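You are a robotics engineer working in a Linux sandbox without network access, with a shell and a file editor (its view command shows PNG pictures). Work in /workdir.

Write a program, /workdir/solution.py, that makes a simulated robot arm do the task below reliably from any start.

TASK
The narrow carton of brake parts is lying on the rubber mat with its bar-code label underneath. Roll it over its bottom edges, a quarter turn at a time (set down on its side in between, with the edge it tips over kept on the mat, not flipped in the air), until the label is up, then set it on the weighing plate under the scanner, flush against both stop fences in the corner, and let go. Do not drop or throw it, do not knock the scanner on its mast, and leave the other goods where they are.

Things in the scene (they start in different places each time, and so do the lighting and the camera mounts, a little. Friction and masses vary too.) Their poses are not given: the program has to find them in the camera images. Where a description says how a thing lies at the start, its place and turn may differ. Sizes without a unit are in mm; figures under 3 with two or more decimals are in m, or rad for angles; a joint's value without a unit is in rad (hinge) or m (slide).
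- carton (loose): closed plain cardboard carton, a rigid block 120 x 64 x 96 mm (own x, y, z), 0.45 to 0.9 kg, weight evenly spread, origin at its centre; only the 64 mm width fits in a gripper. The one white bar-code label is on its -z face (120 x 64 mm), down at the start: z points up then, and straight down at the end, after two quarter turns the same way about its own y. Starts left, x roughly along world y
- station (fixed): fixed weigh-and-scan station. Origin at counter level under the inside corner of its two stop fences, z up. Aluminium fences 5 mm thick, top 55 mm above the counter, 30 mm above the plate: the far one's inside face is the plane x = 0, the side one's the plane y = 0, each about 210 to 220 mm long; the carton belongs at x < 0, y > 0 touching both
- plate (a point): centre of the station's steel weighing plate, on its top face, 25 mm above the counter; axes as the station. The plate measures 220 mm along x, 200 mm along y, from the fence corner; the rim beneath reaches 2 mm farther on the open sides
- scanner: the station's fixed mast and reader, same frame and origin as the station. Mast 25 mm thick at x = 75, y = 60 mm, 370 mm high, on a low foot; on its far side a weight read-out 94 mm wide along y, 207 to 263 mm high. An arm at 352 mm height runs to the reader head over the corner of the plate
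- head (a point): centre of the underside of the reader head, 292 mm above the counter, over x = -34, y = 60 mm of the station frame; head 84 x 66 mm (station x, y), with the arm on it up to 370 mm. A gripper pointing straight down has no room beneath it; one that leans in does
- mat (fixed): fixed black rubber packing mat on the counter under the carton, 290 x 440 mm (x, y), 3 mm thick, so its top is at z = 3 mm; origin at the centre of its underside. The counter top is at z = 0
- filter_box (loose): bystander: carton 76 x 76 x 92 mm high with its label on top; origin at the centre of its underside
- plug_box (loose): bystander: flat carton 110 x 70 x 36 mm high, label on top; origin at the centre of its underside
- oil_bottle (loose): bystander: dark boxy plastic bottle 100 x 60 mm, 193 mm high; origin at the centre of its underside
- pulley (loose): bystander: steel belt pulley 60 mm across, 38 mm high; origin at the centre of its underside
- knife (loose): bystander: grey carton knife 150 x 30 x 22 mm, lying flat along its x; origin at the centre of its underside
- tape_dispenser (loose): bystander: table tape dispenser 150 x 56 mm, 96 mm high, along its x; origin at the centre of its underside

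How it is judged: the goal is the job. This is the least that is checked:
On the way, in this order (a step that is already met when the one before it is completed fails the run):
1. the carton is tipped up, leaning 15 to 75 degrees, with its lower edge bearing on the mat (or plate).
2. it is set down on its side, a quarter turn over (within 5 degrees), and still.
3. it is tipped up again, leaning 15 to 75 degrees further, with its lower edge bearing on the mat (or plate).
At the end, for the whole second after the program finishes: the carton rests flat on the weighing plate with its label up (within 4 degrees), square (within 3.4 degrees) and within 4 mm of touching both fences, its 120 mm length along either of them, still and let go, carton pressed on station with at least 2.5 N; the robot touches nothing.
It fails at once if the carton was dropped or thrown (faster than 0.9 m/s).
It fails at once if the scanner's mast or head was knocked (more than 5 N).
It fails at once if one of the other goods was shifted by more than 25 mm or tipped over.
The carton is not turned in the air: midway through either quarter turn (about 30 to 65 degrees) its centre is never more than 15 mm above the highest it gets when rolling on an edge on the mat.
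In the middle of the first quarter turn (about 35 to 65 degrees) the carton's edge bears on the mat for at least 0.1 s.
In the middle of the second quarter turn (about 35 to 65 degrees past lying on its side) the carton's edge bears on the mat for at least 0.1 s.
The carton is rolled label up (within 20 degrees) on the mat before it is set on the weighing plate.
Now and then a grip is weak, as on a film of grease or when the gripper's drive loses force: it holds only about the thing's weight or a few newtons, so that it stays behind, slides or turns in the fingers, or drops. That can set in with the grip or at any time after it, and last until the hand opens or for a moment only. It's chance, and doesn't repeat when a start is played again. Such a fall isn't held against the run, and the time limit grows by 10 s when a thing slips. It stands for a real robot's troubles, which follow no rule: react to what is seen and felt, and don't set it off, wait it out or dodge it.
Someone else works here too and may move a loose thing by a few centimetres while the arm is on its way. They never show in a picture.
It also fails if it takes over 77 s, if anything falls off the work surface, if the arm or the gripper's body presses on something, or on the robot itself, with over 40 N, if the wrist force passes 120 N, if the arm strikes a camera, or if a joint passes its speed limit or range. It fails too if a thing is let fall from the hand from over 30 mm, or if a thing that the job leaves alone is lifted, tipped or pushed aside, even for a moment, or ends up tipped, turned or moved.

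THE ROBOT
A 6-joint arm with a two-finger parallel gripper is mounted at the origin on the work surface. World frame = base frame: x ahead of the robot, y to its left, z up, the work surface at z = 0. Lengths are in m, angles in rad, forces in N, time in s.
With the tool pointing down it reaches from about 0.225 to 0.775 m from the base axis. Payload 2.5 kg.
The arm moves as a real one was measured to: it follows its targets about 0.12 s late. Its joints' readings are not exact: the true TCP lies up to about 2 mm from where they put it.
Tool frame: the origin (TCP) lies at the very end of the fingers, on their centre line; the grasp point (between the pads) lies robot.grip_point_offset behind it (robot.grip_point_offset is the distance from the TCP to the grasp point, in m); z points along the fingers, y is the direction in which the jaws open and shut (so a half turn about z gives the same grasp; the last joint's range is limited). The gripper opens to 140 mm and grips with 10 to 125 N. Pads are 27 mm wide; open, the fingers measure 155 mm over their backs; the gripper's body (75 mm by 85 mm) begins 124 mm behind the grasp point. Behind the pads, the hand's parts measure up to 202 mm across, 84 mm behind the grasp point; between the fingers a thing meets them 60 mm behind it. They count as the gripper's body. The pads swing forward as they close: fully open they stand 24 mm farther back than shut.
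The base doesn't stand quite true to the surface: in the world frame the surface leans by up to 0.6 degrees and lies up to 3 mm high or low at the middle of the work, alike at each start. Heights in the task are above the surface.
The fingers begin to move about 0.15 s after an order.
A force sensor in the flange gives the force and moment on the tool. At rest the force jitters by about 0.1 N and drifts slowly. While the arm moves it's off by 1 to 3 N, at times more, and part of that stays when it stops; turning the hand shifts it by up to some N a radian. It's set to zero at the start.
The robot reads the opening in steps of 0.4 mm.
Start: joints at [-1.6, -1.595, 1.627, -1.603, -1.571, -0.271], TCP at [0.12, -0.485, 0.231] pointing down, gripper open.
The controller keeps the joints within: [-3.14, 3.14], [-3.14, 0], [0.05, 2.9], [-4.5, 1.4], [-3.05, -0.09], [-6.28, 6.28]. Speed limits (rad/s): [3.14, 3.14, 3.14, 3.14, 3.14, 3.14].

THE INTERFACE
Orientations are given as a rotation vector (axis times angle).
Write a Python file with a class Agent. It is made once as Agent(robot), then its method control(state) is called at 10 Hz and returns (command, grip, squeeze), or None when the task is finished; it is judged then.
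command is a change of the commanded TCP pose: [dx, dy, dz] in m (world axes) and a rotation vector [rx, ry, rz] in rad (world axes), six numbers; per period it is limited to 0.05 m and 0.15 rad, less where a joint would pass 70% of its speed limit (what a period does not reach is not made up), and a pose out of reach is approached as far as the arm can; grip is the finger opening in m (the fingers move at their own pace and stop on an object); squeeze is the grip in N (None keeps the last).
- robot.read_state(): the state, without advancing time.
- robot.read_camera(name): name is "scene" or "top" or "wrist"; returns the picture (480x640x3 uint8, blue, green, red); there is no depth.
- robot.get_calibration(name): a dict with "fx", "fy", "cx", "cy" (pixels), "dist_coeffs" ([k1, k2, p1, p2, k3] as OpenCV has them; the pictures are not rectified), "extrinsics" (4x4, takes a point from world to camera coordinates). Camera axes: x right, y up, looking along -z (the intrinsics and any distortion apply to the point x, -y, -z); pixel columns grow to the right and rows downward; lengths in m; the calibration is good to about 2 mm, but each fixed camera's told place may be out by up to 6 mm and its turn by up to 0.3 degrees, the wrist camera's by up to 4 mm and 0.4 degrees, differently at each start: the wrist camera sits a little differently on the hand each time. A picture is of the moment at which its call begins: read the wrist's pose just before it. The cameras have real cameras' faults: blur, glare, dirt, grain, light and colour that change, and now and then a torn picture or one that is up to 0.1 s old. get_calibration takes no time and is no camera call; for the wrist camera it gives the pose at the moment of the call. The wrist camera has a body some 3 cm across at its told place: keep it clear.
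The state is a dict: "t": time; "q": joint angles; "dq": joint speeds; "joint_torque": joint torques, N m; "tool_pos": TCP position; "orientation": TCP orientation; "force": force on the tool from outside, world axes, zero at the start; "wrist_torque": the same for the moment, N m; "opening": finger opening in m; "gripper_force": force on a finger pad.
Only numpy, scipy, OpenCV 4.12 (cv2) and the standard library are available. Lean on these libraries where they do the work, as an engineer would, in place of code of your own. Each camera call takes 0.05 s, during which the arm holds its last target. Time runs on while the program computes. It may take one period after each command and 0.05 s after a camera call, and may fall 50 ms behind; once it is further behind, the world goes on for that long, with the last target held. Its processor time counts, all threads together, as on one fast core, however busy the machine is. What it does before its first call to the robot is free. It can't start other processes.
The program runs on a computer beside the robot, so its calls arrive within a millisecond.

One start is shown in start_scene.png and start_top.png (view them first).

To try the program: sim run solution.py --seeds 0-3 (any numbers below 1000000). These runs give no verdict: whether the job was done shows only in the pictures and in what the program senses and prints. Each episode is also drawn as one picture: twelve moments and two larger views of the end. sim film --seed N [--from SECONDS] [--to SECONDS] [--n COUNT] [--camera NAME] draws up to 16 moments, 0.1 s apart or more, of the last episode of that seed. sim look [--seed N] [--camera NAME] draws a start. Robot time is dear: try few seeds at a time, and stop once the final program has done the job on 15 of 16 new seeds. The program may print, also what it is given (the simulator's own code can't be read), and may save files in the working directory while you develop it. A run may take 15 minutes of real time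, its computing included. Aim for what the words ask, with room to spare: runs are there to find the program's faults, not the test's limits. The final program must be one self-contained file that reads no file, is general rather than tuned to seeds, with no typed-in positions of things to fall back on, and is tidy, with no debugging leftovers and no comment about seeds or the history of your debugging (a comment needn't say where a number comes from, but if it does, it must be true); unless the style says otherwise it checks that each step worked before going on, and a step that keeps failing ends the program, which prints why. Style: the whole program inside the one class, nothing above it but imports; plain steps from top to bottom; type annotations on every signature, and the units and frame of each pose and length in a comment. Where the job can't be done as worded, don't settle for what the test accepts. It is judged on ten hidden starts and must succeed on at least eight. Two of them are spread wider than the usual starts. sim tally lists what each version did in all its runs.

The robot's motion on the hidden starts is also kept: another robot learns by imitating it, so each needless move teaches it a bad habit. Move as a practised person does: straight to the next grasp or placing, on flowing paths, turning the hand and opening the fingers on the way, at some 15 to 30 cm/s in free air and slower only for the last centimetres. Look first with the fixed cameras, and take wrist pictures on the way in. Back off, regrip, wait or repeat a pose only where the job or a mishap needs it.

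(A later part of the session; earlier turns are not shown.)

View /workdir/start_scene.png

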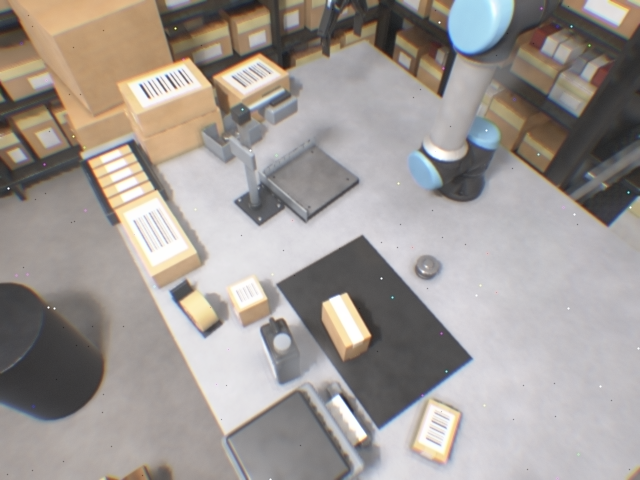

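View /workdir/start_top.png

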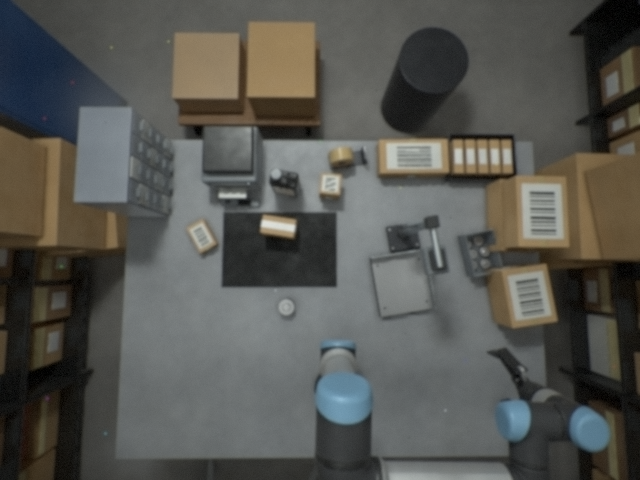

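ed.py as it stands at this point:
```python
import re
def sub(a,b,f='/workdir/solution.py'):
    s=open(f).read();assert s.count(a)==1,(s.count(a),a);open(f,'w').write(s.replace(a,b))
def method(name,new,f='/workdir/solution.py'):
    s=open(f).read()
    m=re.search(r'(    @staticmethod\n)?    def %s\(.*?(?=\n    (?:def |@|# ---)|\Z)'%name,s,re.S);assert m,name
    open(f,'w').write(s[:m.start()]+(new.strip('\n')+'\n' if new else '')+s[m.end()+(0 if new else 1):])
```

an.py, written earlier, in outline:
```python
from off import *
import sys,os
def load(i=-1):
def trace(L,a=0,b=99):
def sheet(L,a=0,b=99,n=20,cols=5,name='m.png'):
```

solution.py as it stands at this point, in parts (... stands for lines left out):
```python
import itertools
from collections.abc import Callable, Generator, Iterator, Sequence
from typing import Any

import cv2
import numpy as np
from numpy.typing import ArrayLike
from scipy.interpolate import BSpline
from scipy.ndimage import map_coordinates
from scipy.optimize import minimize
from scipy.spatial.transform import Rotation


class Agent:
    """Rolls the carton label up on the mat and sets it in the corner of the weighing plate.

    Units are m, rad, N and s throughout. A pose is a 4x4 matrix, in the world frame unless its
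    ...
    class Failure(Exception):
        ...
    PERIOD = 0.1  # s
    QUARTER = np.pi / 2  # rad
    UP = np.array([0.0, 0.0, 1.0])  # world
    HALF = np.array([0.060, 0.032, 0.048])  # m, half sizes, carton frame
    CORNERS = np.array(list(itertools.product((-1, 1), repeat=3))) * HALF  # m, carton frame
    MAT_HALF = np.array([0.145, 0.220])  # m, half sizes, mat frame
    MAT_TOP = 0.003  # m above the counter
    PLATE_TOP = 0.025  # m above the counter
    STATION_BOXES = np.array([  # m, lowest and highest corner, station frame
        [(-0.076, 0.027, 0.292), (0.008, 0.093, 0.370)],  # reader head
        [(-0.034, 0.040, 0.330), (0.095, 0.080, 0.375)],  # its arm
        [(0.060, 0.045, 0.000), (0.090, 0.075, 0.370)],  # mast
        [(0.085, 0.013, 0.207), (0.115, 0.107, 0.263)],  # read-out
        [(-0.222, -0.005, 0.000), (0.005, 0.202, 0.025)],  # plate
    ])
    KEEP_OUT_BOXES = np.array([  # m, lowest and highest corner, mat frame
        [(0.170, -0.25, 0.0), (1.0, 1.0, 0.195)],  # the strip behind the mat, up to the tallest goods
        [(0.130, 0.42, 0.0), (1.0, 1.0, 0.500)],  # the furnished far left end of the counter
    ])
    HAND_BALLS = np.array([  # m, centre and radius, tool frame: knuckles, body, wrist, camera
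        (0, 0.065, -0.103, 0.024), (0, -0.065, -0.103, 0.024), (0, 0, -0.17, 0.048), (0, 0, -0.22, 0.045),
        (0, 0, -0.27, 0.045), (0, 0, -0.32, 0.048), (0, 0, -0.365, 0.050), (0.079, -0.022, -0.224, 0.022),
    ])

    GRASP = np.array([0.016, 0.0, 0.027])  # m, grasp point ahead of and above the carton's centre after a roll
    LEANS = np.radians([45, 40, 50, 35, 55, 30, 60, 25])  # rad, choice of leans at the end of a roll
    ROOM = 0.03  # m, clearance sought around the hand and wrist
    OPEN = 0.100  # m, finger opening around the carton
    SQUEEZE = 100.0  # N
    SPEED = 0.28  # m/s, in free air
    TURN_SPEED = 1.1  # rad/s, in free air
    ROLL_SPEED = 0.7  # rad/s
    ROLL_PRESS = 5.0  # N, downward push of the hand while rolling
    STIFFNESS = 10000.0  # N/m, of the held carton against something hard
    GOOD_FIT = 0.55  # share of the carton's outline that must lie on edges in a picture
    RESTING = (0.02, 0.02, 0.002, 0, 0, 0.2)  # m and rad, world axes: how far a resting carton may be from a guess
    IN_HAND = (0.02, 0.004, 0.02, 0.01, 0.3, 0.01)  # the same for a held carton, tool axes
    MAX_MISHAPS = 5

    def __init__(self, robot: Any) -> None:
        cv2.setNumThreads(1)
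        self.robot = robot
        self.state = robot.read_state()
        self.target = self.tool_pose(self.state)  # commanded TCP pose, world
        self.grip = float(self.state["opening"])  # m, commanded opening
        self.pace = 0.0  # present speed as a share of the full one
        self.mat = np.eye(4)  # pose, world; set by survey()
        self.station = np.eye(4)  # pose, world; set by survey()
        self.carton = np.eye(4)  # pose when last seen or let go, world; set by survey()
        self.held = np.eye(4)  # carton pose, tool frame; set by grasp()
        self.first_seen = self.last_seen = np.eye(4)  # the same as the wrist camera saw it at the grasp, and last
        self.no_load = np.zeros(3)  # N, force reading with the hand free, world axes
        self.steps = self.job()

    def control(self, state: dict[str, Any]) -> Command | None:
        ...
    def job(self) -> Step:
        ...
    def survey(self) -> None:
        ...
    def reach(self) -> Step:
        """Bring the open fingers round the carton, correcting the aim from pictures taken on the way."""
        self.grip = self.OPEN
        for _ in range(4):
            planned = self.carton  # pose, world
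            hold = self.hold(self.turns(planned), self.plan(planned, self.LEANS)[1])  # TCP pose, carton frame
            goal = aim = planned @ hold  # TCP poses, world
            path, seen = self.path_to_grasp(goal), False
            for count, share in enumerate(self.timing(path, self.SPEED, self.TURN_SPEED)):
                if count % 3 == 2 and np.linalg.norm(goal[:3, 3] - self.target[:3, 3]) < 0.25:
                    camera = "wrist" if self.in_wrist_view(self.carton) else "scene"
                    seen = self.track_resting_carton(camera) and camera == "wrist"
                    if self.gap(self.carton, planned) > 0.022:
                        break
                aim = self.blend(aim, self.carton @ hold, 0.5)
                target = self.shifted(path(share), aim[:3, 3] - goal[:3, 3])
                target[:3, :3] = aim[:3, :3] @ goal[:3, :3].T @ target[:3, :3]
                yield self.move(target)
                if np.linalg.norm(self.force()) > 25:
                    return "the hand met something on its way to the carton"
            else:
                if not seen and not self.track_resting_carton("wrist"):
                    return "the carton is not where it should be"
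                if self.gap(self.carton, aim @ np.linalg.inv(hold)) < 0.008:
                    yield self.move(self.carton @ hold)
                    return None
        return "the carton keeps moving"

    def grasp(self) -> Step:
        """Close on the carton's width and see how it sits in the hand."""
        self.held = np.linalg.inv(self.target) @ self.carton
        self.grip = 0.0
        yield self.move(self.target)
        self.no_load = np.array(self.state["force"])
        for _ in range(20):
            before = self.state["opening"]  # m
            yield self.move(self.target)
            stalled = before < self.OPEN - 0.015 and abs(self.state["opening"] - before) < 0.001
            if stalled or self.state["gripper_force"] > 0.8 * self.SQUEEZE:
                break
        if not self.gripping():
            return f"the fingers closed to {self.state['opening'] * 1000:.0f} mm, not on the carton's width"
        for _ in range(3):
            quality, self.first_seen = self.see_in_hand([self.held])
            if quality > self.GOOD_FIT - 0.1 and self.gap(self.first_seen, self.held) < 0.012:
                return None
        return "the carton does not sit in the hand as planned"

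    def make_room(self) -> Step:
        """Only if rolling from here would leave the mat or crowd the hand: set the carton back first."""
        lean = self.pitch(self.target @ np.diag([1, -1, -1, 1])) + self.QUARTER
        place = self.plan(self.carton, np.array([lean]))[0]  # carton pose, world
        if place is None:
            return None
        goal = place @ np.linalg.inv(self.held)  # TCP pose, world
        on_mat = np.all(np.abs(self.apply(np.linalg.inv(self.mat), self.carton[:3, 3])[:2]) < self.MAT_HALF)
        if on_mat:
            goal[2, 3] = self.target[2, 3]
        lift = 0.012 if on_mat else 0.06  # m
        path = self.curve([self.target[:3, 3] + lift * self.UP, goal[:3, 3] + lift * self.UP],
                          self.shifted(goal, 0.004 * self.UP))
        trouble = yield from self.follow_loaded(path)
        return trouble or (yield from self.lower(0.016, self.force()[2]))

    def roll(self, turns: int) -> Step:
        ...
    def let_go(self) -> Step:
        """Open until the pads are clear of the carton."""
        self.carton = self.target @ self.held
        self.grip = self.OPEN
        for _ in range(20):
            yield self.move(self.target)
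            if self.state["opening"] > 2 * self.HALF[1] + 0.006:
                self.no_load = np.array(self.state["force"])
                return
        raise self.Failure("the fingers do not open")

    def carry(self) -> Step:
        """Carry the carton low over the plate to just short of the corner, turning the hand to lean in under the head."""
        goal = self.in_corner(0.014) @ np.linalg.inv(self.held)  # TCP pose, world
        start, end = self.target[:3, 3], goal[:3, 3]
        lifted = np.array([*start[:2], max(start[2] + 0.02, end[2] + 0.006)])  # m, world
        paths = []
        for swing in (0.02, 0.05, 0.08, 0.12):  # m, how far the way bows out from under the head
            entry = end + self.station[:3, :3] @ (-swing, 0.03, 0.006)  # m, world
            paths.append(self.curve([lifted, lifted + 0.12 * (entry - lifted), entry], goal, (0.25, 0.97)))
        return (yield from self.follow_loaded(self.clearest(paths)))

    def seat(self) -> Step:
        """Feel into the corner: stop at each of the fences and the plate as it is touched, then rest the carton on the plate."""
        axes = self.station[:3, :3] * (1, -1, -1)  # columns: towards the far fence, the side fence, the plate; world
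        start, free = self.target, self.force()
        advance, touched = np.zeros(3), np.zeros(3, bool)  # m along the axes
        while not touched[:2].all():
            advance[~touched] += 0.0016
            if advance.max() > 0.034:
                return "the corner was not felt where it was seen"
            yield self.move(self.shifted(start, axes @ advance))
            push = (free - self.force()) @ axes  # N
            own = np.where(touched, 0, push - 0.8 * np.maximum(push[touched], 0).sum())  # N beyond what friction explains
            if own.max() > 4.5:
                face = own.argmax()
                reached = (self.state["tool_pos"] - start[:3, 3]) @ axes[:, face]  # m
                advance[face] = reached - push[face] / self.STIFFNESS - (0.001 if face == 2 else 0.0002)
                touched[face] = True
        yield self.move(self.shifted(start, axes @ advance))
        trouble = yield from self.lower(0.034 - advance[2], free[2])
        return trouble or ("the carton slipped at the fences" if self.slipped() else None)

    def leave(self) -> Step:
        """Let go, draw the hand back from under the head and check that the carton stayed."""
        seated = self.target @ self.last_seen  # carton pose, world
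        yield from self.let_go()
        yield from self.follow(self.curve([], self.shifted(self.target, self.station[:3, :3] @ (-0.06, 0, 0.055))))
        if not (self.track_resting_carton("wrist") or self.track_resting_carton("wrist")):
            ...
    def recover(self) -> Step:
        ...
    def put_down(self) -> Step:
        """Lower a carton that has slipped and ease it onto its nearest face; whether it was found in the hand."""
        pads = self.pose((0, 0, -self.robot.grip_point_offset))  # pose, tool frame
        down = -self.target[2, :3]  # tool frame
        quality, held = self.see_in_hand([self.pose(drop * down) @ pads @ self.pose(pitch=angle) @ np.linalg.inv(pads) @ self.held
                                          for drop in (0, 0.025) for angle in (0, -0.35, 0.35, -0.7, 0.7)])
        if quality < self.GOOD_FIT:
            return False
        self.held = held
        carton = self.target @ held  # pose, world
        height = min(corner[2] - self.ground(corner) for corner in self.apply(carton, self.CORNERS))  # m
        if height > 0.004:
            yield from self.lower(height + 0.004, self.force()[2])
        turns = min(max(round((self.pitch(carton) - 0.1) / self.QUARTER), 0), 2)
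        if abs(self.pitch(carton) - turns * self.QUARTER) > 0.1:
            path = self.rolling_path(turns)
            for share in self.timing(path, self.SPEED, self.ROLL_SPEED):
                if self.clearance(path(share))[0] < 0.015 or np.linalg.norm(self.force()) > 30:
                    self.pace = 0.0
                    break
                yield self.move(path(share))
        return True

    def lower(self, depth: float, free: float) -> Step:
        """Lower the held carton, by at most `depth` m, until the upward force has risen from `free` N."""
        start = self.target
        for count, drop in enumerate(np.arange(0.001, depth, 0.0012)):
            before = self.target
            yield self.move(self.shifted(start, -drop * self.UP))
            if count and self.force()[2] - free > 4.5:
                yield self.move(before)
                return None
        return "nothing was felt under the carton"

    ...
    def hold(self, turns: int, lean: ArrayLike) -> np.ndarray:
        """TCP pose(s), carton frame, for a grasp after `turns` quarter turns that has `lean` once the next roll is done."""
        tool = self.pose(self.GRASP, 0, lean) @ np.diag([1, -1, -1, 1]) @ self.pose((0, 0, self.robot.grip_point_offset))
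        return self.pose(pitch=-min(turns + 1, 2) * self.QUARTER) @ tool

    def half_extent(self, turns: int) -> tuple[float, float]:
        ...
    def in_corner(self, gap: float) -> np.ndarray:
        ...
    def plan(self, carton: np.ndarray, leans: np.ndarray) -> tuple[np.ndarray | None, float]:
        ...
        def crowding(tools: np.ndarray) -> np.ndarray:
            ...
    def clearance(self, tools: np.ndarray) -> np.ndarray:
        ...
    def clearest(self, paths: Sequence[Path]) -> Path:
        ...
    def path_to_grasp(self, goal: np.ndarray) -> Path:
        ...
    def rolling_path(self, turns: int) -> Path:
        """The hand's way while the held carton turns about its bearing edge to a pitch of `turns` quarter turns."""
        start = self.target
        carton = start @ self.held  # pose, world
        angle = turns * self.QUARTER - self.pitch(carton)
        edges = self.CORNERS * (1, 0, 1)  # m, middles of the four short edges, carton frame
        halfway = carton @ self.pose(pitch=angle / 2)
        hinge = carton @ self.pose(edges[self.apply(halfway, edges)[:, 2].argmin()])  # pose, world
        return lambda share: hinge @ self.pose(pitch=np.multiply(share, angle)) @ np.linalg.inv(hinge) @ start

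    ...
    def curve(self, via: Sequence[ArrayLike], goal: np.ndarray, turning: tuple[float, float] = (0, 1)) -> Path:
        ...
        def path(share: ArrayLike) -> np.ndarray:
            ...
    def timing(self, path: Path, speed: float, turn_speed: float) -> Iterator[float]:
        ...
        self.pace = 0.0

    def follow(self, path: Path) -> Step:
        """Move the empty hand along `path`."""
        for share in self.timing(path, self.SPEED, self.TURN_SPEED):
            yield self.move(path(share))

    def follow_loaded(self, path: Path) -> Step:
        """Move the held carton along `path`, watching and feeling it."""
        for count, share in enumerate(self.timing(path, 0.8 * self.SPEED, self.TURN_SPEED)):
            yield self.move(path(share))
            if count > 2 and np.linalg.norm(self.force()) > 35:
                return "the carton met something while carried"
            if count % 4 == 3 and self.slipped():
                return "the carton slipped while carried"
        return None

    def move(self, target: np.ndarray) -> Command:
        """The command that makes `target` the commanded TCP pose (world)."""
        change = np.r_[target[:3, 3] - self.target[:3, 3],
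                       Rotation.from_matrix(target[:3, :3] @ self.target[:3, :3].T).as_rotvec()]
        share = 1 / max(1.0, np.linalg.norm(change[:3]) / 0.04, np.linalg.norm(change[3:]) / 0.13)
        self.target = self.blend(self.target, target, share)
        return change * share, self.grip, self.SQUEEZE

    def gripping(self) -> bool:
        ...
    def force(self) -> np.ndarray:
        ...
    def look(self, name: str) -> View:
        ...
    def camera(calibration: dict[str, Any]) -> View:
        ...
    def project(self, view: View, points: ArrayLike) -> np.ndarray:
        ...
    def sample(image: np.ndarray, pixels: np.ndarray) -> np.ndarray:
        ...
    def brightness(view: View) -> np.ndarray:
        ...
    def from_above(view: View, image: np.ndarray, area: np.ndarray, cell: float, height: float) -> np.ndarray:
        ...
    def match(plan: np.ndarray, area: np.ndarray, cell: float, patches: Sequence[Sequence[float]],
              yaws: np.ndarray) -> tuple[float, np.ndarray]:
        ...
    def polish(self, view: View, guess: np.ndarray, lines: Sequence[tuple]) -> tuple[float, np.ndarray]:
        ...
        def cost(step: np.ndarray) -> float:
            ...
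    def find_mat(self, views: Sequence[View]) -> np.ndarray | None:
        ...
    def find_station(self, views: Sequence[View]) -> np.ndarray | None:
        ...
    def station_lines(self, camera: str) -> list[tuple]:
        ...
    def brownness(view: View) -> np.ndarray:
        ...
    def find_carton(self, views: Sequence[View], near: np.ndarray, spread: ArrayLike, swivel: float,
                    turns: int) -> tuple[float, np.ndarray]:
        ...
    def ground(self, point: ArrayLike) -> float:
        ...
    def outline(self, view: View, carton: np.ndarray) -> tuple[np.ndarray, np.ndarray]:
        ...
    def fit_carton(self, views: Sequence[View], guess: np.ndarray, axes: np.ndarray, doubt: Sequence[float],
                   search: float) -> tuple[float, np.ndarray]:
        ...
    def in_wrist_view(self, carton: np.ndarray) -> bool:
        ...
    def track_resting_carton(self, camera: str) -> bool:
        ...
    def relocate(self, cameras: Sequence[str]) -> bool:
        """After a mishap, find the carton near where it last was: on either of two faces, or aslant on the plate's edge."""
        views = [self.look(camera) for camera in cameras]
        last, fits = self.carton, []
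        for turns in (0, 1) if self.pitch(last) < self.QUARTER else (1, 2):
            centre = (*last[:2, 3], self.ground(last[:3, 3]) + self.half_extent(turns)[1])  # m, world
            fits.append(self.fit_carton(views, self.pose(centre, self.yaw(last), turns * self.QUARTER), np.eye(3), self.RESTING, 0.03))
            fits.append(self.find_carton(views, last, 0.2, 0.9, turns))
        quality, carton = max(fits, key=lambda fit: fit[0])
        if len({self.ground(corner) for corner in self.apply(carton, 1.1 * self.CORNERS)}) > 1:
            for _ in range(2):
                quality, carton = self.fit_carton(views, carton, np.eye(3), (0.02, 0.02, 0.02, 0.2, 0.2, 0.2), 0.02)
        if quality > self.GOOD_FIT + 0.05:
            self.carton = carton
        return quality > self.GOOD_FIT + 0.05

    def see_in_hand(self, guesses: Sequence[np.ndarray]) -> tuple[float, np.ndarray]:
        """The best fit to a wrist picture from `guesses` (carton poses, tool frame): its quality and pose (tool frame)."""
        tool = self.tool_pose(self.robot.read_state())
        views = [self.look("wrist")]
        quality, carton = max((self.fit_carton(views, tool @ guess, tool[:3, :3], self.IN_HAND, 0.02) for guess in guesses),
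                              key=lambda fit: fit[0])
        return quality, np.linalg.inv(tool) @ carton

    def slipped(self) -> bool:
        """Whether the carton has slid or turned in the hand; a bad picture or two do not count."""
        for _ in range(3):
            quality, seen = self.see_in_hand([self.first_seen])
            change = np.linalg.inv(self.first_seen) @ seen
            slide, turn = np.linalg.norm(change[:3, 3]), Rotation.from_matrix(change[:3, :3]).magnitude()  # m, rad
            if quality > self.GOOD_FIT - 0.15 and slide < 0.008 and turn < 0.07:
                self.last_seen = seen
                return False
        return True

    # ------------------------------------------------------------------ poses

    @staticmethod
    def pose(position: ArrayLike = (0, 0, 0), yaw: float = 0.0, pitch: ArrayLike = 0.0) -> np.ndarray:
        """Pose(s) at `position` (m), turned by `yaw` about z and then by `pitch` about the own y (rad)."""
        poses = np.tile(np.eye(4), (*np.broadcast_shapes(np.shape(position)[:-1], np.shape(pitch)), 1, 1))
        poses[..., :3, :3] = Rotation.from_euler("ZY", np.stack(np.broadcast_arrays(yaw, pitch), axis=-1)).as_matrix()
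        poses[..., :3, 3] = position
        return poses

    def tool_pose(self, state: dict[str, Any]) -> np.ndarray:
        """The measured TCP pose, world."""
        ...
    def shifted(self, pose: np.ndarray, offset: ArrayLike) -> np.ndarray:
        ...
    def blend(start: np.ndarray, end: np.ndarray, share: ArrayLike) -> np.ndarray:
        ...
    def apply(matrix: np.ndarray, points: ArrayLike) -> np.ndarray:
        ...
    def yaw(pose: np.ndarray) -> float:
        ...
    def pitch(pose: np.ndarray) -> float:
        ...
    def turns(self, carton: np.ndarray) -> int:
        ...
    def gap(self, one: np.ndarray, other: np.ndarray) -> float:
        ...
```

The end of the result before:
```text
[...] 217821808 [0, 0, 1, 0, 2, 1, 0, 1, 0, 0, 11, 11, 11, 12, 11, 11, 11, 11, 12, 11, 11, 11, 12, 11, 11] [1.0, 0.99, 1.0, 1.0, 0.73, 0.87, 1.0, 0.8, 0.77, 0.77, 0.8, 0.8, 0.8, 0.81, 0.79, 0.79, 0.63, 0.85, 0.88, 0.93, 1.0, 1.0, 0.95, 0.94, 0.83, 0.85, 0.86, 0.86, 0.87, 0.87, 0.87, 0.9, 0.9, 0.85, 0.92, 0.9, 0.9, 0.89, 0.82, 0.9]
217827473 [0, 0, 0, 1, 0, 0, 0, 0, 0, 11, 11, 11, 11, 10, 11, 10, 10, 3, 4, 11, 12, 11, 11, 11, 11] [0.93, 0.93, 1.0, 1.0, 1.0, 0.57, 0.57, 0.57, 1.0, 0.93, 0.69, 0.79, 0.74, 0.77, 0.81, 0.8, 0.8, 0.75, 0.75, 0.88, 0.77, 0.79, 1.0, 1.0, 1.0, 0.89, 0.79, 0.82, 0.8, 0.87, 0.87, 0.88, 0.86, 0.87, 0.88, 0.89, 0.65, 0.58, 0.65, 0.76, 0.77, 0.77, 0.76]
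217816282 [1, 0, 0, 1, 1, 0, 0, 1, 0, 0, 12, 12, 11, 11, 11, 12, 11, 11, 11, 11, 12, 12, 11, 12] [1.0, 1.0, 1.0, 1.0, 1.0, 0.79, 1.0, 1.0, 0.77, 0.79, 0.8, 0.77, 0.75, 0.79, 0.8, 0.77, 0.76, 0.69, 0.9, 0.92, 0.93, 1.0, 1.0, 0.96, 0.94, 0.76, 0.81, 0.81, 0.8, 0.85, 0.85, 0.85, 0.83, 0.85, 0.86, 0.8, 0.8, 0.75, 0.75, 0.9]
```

```bash
cd /workdir; python3 an.py 217821808 f 4.5 22 | cut -c1-14,48- ; python3 an.py 217816282 f 4.9 22 | cut -c1-14,48-
```

```text
4.63 n1 q0.80  hand [ 9.  -1.8 12.4] 227.0
5.08 n1 q0.77  hand [ 8.9 -1.9 12.4] 226.8
5.53 n1 q0.77  hand [ 3.8 -2.3 16.4] 229.6
6.58 n1 q0.80  hand [ 7.6 -2.2 15.8] 226.5
7.03 n1 q0.80  hand [ 7.5 -2.3 15.6] 226.4
7.48 n1 q0.80  hand [ 7.6 -2.3 15.5] 226.4
7.93 n1 q0.81  hand [ 7.6 -2.4 15.3] 226.1
8.38 n1 q0.79  hand [ 6.9 -2.5 15.2] 226.7
8.83 n1 q0.79  hand [ 6.8 -2.5 15.5] 227.0
9.28 n1 q0.63  hand [ 7.  -2.3 15.6] 226.6
9.73 n1 q0.85 and [ 4.1 -1.8 15.8] 226.5
10.08 n1 q0.88] hand [ 4.9 -1.7 13.1] 238.4
10.43 n1 q0.93] hand [ 4.3 -1.3 13.2] 257.0
10.78 n1 q1.00] hand [ 2.8 -0.8 13.5] -84.2
11.13 n1 q1.00] hand [ 2.  -0.7 13.3] -65.3
11.48 n1 q0.95] hand [ 1.2 -0.4 12.6] -47.8
11.83 n1 q0.94] hand [ 1.7  0.1 12.9] -37.5
12.58 n1 q0.83] hand [ 2.8 -1.9 14.4] -33.7
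13.03 n1 q0.85] hand [ 2.9 -2.  14.5] -33.7
13.48 n1 q0.86] hand [ 2.8 -2.1 14.3] -33.8
13.93 n1 q0.86] hand [ 2.8 -2.1 14.1] -33.9
14.38 n1 q0.87] hand [ 2.8 -2.1 14.3] -33.8
14.83 n1 q0.87] hand [ 2.9 -2.2 14.1] -33.6
15.28 n1 q0.87] hand [ 2.9 -2.2 14.5] -33.4
15.73 n1 q0.90] hand [ 2.9 -2.1 14.8] -33.2
16.18 n1 q0.90] hand [ 3.  -2.1 14.7] -33.5
16.63 n1 q0.85.5] hand [ 3.  -2.  14.1] -33.4
17.08 n1 q0.92.5] hand [ 3.4 -2.  14.8] -32.5
17.53 n1 q0.90181.9] hand [ 3.2 -2.  14.5] -33.0
17.98 n1 q0.90181.7] hand [ 2.8 -2.  15.2] -33.2
18.43 n1 q0.89181.5] hand [ 2.7 -1.9 15.5] -33.5
20.68 n1 q0.82181.1] hand [ 2.4 -1.9 15.6] -34.0
21.73 n1 q0.90180. ] hand [-15.   -1.6  91.5] -35.0
4.97 n1 q0.77  hand [ 8.   0.1 12.2] 226.0
5.42 n1 q0.79  hand [ 7.9  0.1 12.1] 226.1
5.87 n1 q0.80  hand [ 7.9  0.1 12.1] 226.1
6.82 n1 q0.77  hand [ 8.2  0.1 12.1] 225.8
7.27 n1 q0.75  hand [ 8.2  0.1 11.9] 225.9
7.72 n1 q0.79  hand [ 8.3  0.1 11.8] 226.0
8.17 n1 q0.80  hand [ 8.3  0.1 12. ] 225.8
8.62 n1 q0.77  hand [ 8.5  0.1 11.8] 225.9
9.07 n1 q0.76  hand [ 8.4  0.1 12.1] 225.9
9.52 n1 q0.69  hand [ 7.8  0.3 13. ] 225.8
9.97 n1 q0.90  hand [ 7.4  0.9 12.2] 226.5
10.32 n1 q0.92] hand [ 5.9 -0.5 12.2] 238.4
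10.67 n1 q0.93] hand [ 3.4 -0.9 13.4] 257.0
11.02 n1 q1.00] hand [ 1.  -0.6 14.5] -84.2
11.37 n1 q1.00] hand [-1.6 -0.6 13.8] -65.3
11.72 n1 q0.96] hand [-3.7 -0.8 11.9] -46.5
12.07 n1 q0.94] hand [-3.6 -0.2 12.8] -31.9
12.92 n1 q0.76] hand [-3.2  0.1 13.9] -23.5
13.37 n1 q0.81] hand [-3.2  0.2 14.2] -23.6
13.82 n1 q0.81] hand [-3.4  0.2 14.2] -23.4
14.27 n1 q0.80] hand [-3.4  0.1 13.6] -24.0
14.72 n1 q0.85] hand [-3.   0.1 13.6] -23.9
15.17 n1 q0.85] hand [-2.9  0.1 13.5] -24.0
15.62 n1 q0.85] hand [-3.   0.1 13.6] -23.7
16.07 n1 q0.83] hand [-3.3  0.2 13.6] -23.6
16.52 n1 q0.85] hand [-2.9  0.2 13.6] -23.8
16.97 n1 q0.86.1] hand [-3.5  0.6 14.1] -23.8
17.42 n1 q0.80.1] hand [-3.3  0.9 15.5] -22.8
17.87 n1 q0.80183.5] hand [-3.   0.6 15.4] -21.4
18.32 n1 q0.75181. ] hand [-4.9  0.5 16.3] -24.0
20.77 n1 q0.75180.5] hand [-4.9  0.6 16.6] -24.6
21.82 n1 q0.90180. ] hand [-33.9   0.6  86.9] -25.0
```

```bash
cd /workdir; python3 - <<'E'
from ed import *
sub("SQUEEZE = 100.0","SQUEEZE = 70.0")
sub("TURN_SPEED = 1.1","TURN_SPEED = 1.2")
sub("    STIFFNESS = 10000.0  # N/m, of the held carton against something hard\n","")
sub("from scipy.spatial","from scipy.signal import find_peaks\nfrom scipy.spatial")
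sub('''        self.first_seen = self.last_seen = np.eye(4)  # the same as the wrist camera saw it at the grasp, and last
''','''        self.first_seen = self.last_seen = np.eye(4)  # the same as the wrist camera saw it at the grasp, and last
        self.label_seen = False  # whether the bar code has shown on the expected face
''')
method('seat','''
    def seat(self) -> Step:
        """Feel into the corner just above the plate, stopping at each fence as it is touched; then set the carton down."""
        axes = self.station[:3, :2] * (1, -1)  # columns: towards the far and the side fence, world
        stride = np.array([0.0008, 0.0011])  # m a period; the grip gives less against the far fence
        start, free = self.target, self.force()
        advance, reached, touched = np.zeros(2), np.zeros(2), np.zeros(2, bool)  # m along the axes: commanded, measured
        while not touched.all():
            advance += stride * ~touched
            if advance.max() > 0.032:
                return "the corner was not felt where it was seen"
            yield self.move(self.shifted(start, axes @ advance))
            push = (free - self.force()) @ axes  # N
            own = np.where(touched, 0, push - 0.8 * np.maximum(push[touched], 0).sum())  # N beyond what friction explains
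            if own.max() > 4:
                touched[own.argmax()] = True
                advance[own.argmax()] = reached[own.argmax()] - 0.0002
            reached = (self.state["tool_pos"] - start[:3, 3]) @ axes
        yield self.move(self.shifted(start, axes @ advance))
        trouble = yield from self.lower(0.020, free[2])
        return trouble or ("the carton slipped at the fences" if self.slipped() else None)
''')
method('in_corner','''
    def in_corner(self, gaps: ArrayLike) -> np.ndarray:
        """Carton pose, world: label up along the side fence, with `gaps` (m) to the far fence, the side fence and the plate."""
        centre = (self.HALF + gaps) * (-1, 1, 1) + self.PLATE_TOP * self.UP  # m, station frame
        return self.station @ self.pose(centre, np.pi, np.pi)
''')
sub("self.in_corner(0.014)","self.in_corner((0.012, 0.012, 0.008))")
sub("end[2] + 0.006)]","end[2] + 0.012)]")
sub("(-swing, 0.03, 0.006)","(-swing, 0.03, 0.010)")
sub("self.lower(0.016, self.force()[2])","self.lower(0.016, min(self.force()[2], -3.0))")
sub("self.shifted(goal, 0.004 * self.UP))","self.shifted(goal, 0.003 * self.UP))")
sub("np.arange(0.001, depth, 0.0012)","np.arange(0.001, depth, 0.001)")
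method('follow_loaded','''
    def follow_loaded(self, path: Path) -> Step:
        """Move the held carton along `path`, watching and feeling it, and making up for any creep in the pads."""
        planned = held = self.held  # carton poses, tool frame
        for count, share in enumerate(self.timing(path, 0.8 * self.SPEED, self.TURN_SPEED)):
            held = self.blend(held, self.held, 0.5)
            yield self.move(path(share) @ planned @ np.linalg.inv(held))
            if count > 2 and np.linalg.norm(self.force()) > 40:
                return "the carton met something while carried"
            if count % 4 == 3 and self.slipped():
                return "the carton slipped while carried"
        return None
''')
method('see_in_hand','''
    def see_in_hand(self, guesses: Sequence[np.ndarray]) -> tuple[float, np.ndarray]:
        """The best fit to a wrist picture from `guesses` (carton poses, tool frame): its quality and pose (tool frame)."""
        tool = self.tool_pose(self.robot.read_state())
        view = self.look("wrist")
        quality, carton = max((self.fit_carton([view], tool @ guess, tool[:3, :3], self.IN_HAND, 0.02) for guess in guesses),
                              key=lambda fit: fit[0])
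        self.label_seen |= self.shows_bar_code(view, carton)
        return quality, np.linalg.inv(tool) @ carton

    def shows_bar_code(self, view: View, carton: np.ndarray) -> bool:
        """Whether dark bars cross the middle of the -z face of the carton (pose, world)."""
        line = np.linspace((-0.045, 0, -self.HALF[2]), (0.045, 0, -self.HALF[2]), 180)  # m, carton frame
        levels = self.sample(view["image"][..., 0], self.project(view, self.apply(carton, line)))
        return len(find_peaks(-np.log(levels + 8), prominence=0.2)[0]) >= 6
''')
method('slipped','''
    def slipped(self) -> bool:
        """Whether the carton has slid or turned in the hand; slight creep only updates the held pose."""
        for _ in range(3):  # a bad picture or two do not count
            quality, seen = self.see_in_hand([self.last_seen])
            change = np.linalg.inv(self.first_seen) @ seen
            slide, turn = np.linalg.norm(change[:3, 3]), Rotation.from_matrix(change[:3, :3]).magnitude()  # m, rad
            if quality > self.GOOD_FIT - 0.15 and slide < 0.010 and turn < 0.09:
                if quality > self.GOOD_FIT and self.gap(seen, self.last_seen) > 0.0025:
                    self.held = self.square_to_pads(seen @ np.linalg.inv(self.last_seen) @ self.held)
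                    self.last_seen = seen
                return False
        return True

    def square_to_pads(self, held: np.ndarray) -> np.ndarray:
        """The nearest carton pose (tool frame) that is centred between the pads and flat against them."""
        return self.pose(held[:3, 3] * (1, 0, 1), 0, self.pitch(held @ self.FLIP)) @ self.FLIP
''')
s=open('solution.py').read().replace("np.diag([1, -1, -1, 1])","self.FLIP");open('solution.py','w').write(s)
sub("""  # world

    HALF""","""  # world
    FLIP = np.diag([1.0, -1.0, -1.0, 1.0])  # half turn about x: from z up to the tool's z down

    HALF""")
sub("""        self.held = held
        carton = self.target @ held  # pose""","""        self.held = self.square_to_pads(held)
        carton = self.target @ self.held  # pose""")
sub("""        angle = turns * self.QUARTER - self.pitch(carton)
""","""        angle = 0.99 * (turns * self.QUARTER - self.pitch(carton))  # rad, a hair short: the face is not forced down
""")
sub("""        goal = self.in_corner((""","""        if not self.label_seen:
            raise self.Failure("the bar code does not show on the face that was rolled up")
        goal = self.in_corner((""")
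sub("""                if count % 3 == 2 and np.linalg.norm(goal[:3, 3] - self.target[:3, 3]) < 0.25:
""","""                nearly_there = np.linalg.norm(goal[:3, 3] - self.target[:3, 3]) < 0.25 and goal[:3, 2] @ self.target[:3, 2] > 0.7
                if nearly_there and count % 3 == 2:
""")
sub("""        self.carton = self.target @ self.held
        self.grip = self.OPEN
""","""        released = self.target @ self.held  # carton pose, world
        self.carton = self.pose(released[:3, 3], self.yaw(released), self.turns(released) * self.QUARTER)
        self.grip = self.OPEN
""")
sub("for turns in (0, 1) if self.pitch(last) < self.QUARTER else (1, 2):","for turns in (1, 2) if self.label_seen else (0, 1):")
sub("""                break
        if not self.gripping():""","""                break
        if not self.gripping():""")
E
cat > sm.py <<'E'
from an import *
import itertools
for i in range(-int(sys.argv[1]),0):
    L=load(i);S=L['steps'];A.station=L['station'];A.mat=L['mat']
    pk=' '.join('%s:%.0f'%(k[:5],max(np.linalg.norm(s['st']['force']) for s in g)) for k,g in itertools.groupby(S,lambda s:s['ph'].split('/')[0]))
    cl=A.clearance(np.array([A.tool_pose(s['st']) for s in S])).min(0)
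    se=[s for s in S if s['ph'].startswith('seat')]
    d=(se[-1]['target'][:3,3]-se[0]['target'][:3,3])@A.station[:3,:3]*1e3 if se else np.zeros(3)
    ih=[f for f in L['fits'] if f['doubt'][1]==.004]
    cr=sum(A.gap(a['held'],b['held']) for a,b in zip(S,S[1:]) if not b['ph'].startswith('grasp'))
    mid=[s['f'][2] for s in S if s['ph']=='roll' and 35<np.degrees(A.pitch(A.tool_pose(s['st'])@s['held']))%90<65]
    print(i,'T%.1f'%S[-1]['st']['t'],pk,'| clear',(cl*1e3).round(),'seat',d.round(1),'qmin%.2f'%min([f['q'] for f in ih]+[1]),'creep%.0f'%(cr*1e3),'press%.1f'%min(mid+[99]))
E
cat > ends.py <<'E'
import sys,glob,cv2,numpy as np,os
fs=sorted(glob.glob('pics/film_*_*.png'),key=os.path.getmtime)[-int(sys.argv[1]):]
ims=[]
for f in sorted(fs,key=lambda f:int(f[:-4].split('_')[-1])):
    im=cv2.imread(f)[675:,120:560].copy();cv2.putText(im,f[10:-4],(5,25),0,.8,(0,255,255),2);ims.append(im)
ims+=[ims[0]*0]*(-len(ims)%4);cv2.imwrite('m.png',np.vstack([np.hstack(ims[i:i+4]) for i in range(0,len(ims),4)]))
E
cat solution.py wrap.txt > dbg.py; sim run dbg.py --seeds 4-7 | grep -v drawn; python3 sm.py 4; python3 ends.py 4
```

View /workdir/m.png

```text
seed 4: ran (19.87 s, 1.52 s of it while the program computed)
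  peaks (forces smoothed over 0.04 s; joint_speed as a share of its limit): {'wrist_N': 29.57, 'joint_speed': 0.5}
  printed:
    Mishap at 6.3 s: the carton slipped while carried
    Mishap at 9.1 s: the carton slipped while rolling
    Mishap at 11.8 s: the carton slipped while rolling
    Mishap at 14.3 s: the carton slipped while rolling
    Mishap at 17.1 s: the carton slipped while rolling
    Stopped at 18.4 s: 5 mishaps, the last: the carton slipped while rolling
    /workdir/data/run_218487391.pkl reach@0.0 grasp@5.5 make_room@5.9 recover@6.3 reach@7.8 grasp@8.3 roll@8.7 recover@9.1 reach@10.4 grasp@10.9 roll@11.3 recover@11.8 reach@13.1 grasp@13.5 roll@13.9 recover@14.3 reach@15.7 grasp@16.2 roll@16.6 recover@17.1 @18.4
seed 5: ran (19.23 s, 0.68 s of it while the program computed)
  peaks (forces smoothed over 0.04 s; joint_speed as a share of its limit): {'wrist_N': 44.34, 'joint_speed': 0.47}
  printed:
    Mishap at 5.4 s: the carton slipped while rolling
    Mishap at 8.2 s: the carton slipped while rolling
    Mishap at 11.1 s: the carton slipped while rolling
    Mishap at 13.8 s: the carton slipped while rolling
    Mishap at 16.5 s: the carton slipped while rolling
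    Stopped at 17.8 s: 5 mishaps, the last: the carton slipped while rolling
    /workdir/data/run_218486989.pkl reach@0.0 grasp@4.6 roll@5.0 recover@5.4 reach@6.8 grasp@7.4 roll@7.8 recover@8.2 reach@9.6 grasp@10.3 roll@10.7 recover@11.1 reach@12.4 grasp@12.9 roll@13.3 recover@13.8 reach@15.1 grasp@15.7 roll@16.1 recover@16.5 @17.8
seed 6: ran (19.52 s, 0.77 s of it while the program computed)
  peaks (forces smoothed over 0.04 s; joint_speed as a share of its limit): {'wrist_N': 27.05, 'joint_speed': 0.46}
  printed:
    Mishap at 5.8 s: the carton slipped while rolling
    Mishap at 8.5 s: the carton slipped while rolling
    Mishap at 11.2 s: the carton slipped while rolling
    Mishap at 13.9 s: the carton slipped while rolling
    Mishap at 16.7 s: the carton slipped while rolling
    Stopped at 18.1 s: 5 mishaps, the last: the carton slipped while rolling
    /workdir/data/run_218488541.pkl reach@0.0 grasp@5.0 roll@5.4 recover@5.8 reach@7.1 grasp@7.6 roll@8.0 recover@8.5 reach@9.8 grasp@10.4 roll@10.8 recover@11.2 reach@12.5 grasp@13.1 roll@13.5 recover@13.9 reach@15.2 grasp@15.8 roll@16.2 recover@16.7 @18.1
seed 7: ran (20.01 s, 1.06 s of it while the program computed)
  peaks (forces smoothed over 0.04 s; joint_speed as a share of its limit): {'wrist_N': 30.65, 'joint_speed': 0.4}
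  printed:
    Mishap at 5.7 s: the carton slipped while carried
    Mishap at 9.0 s: the carton slipped while rolling
    Mishap at 11.8 s: the carton slipped while rolling
    Mishap at 14.6 s: the carton slipped while rolling
    Mishap at 17.2 s: the carton slipped while rolling
    Stopped at 18.5 s: 5 mishaps, the last: the carton slipped while rolling
    /workdir/data/run_218481552.pkl reach@0.0 grasp@4.9 make_room@5.3 recover@5.7 reach@7.6 grasp@8.1 roll@8.5 recover@9.0 reach@10.3 grasp@11.0 roll@11.4 recover@11.8 reach@13.2 grasp@13.7 roll@14.1 recover@14.6 reach@15.9 grasp@16.4 roll@16.8 recover@17.2 @18.5
4 run
-4 T18.5 reach:2 grasp:4 make_:7 recov:10 reach:1 grasp:3 roll:4 recov:30 reach:2 grasp:5 roll:4 recov:28 reach:2 grasp:10 roll:5 recov:27 reach:2 grasp:4 roll:5 recov:29 :1 | clear [162.  57.] seat [0. 0. 0.] qmin0.58 creep12 press99.0
-3 T18.1 reach:4 grasp:13 roll:4 recov:22 reach:3 grasp:14 roll:3 recov:26 reach:3 grasp:13 roll:3 recov:19 reach:3 grasp:12 roll:3 recov:23 reach:3 grasp:14 roll:4 recov:11 :2 | clear [ 93. 131.] seat [0. 0. 0.] qmin0.64 creep10 press99.0
-2 T18.4 reach:4 grasp:5 make_:9 recov:9 reach:3 grasp:3 roll:6 recov:30 reach:2 grasp:3 roll:7 recov:19 reach:3 grasp:2 roll:7 recov:11 reach:2 grasp:2 roll:7 recov:19 :2 | clear [157. 124.] seat [0. 0. 0.] qmin0.57 creep7 press99.0
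-1 T17.8 reach:4 grasp:13 roll:6 recov:42 reach:5 grasp:13 roll:7 recov:33 reach:4 grasp:14 roll:6 recov:26 reach:4 grasp:14 roll:6 recov:30 reach:4 grasp:14 roll:6 recov:26 :4 | clear [125. 162.] seat [0. 0. 0.] qmin0.61 creep10 press99.0
```

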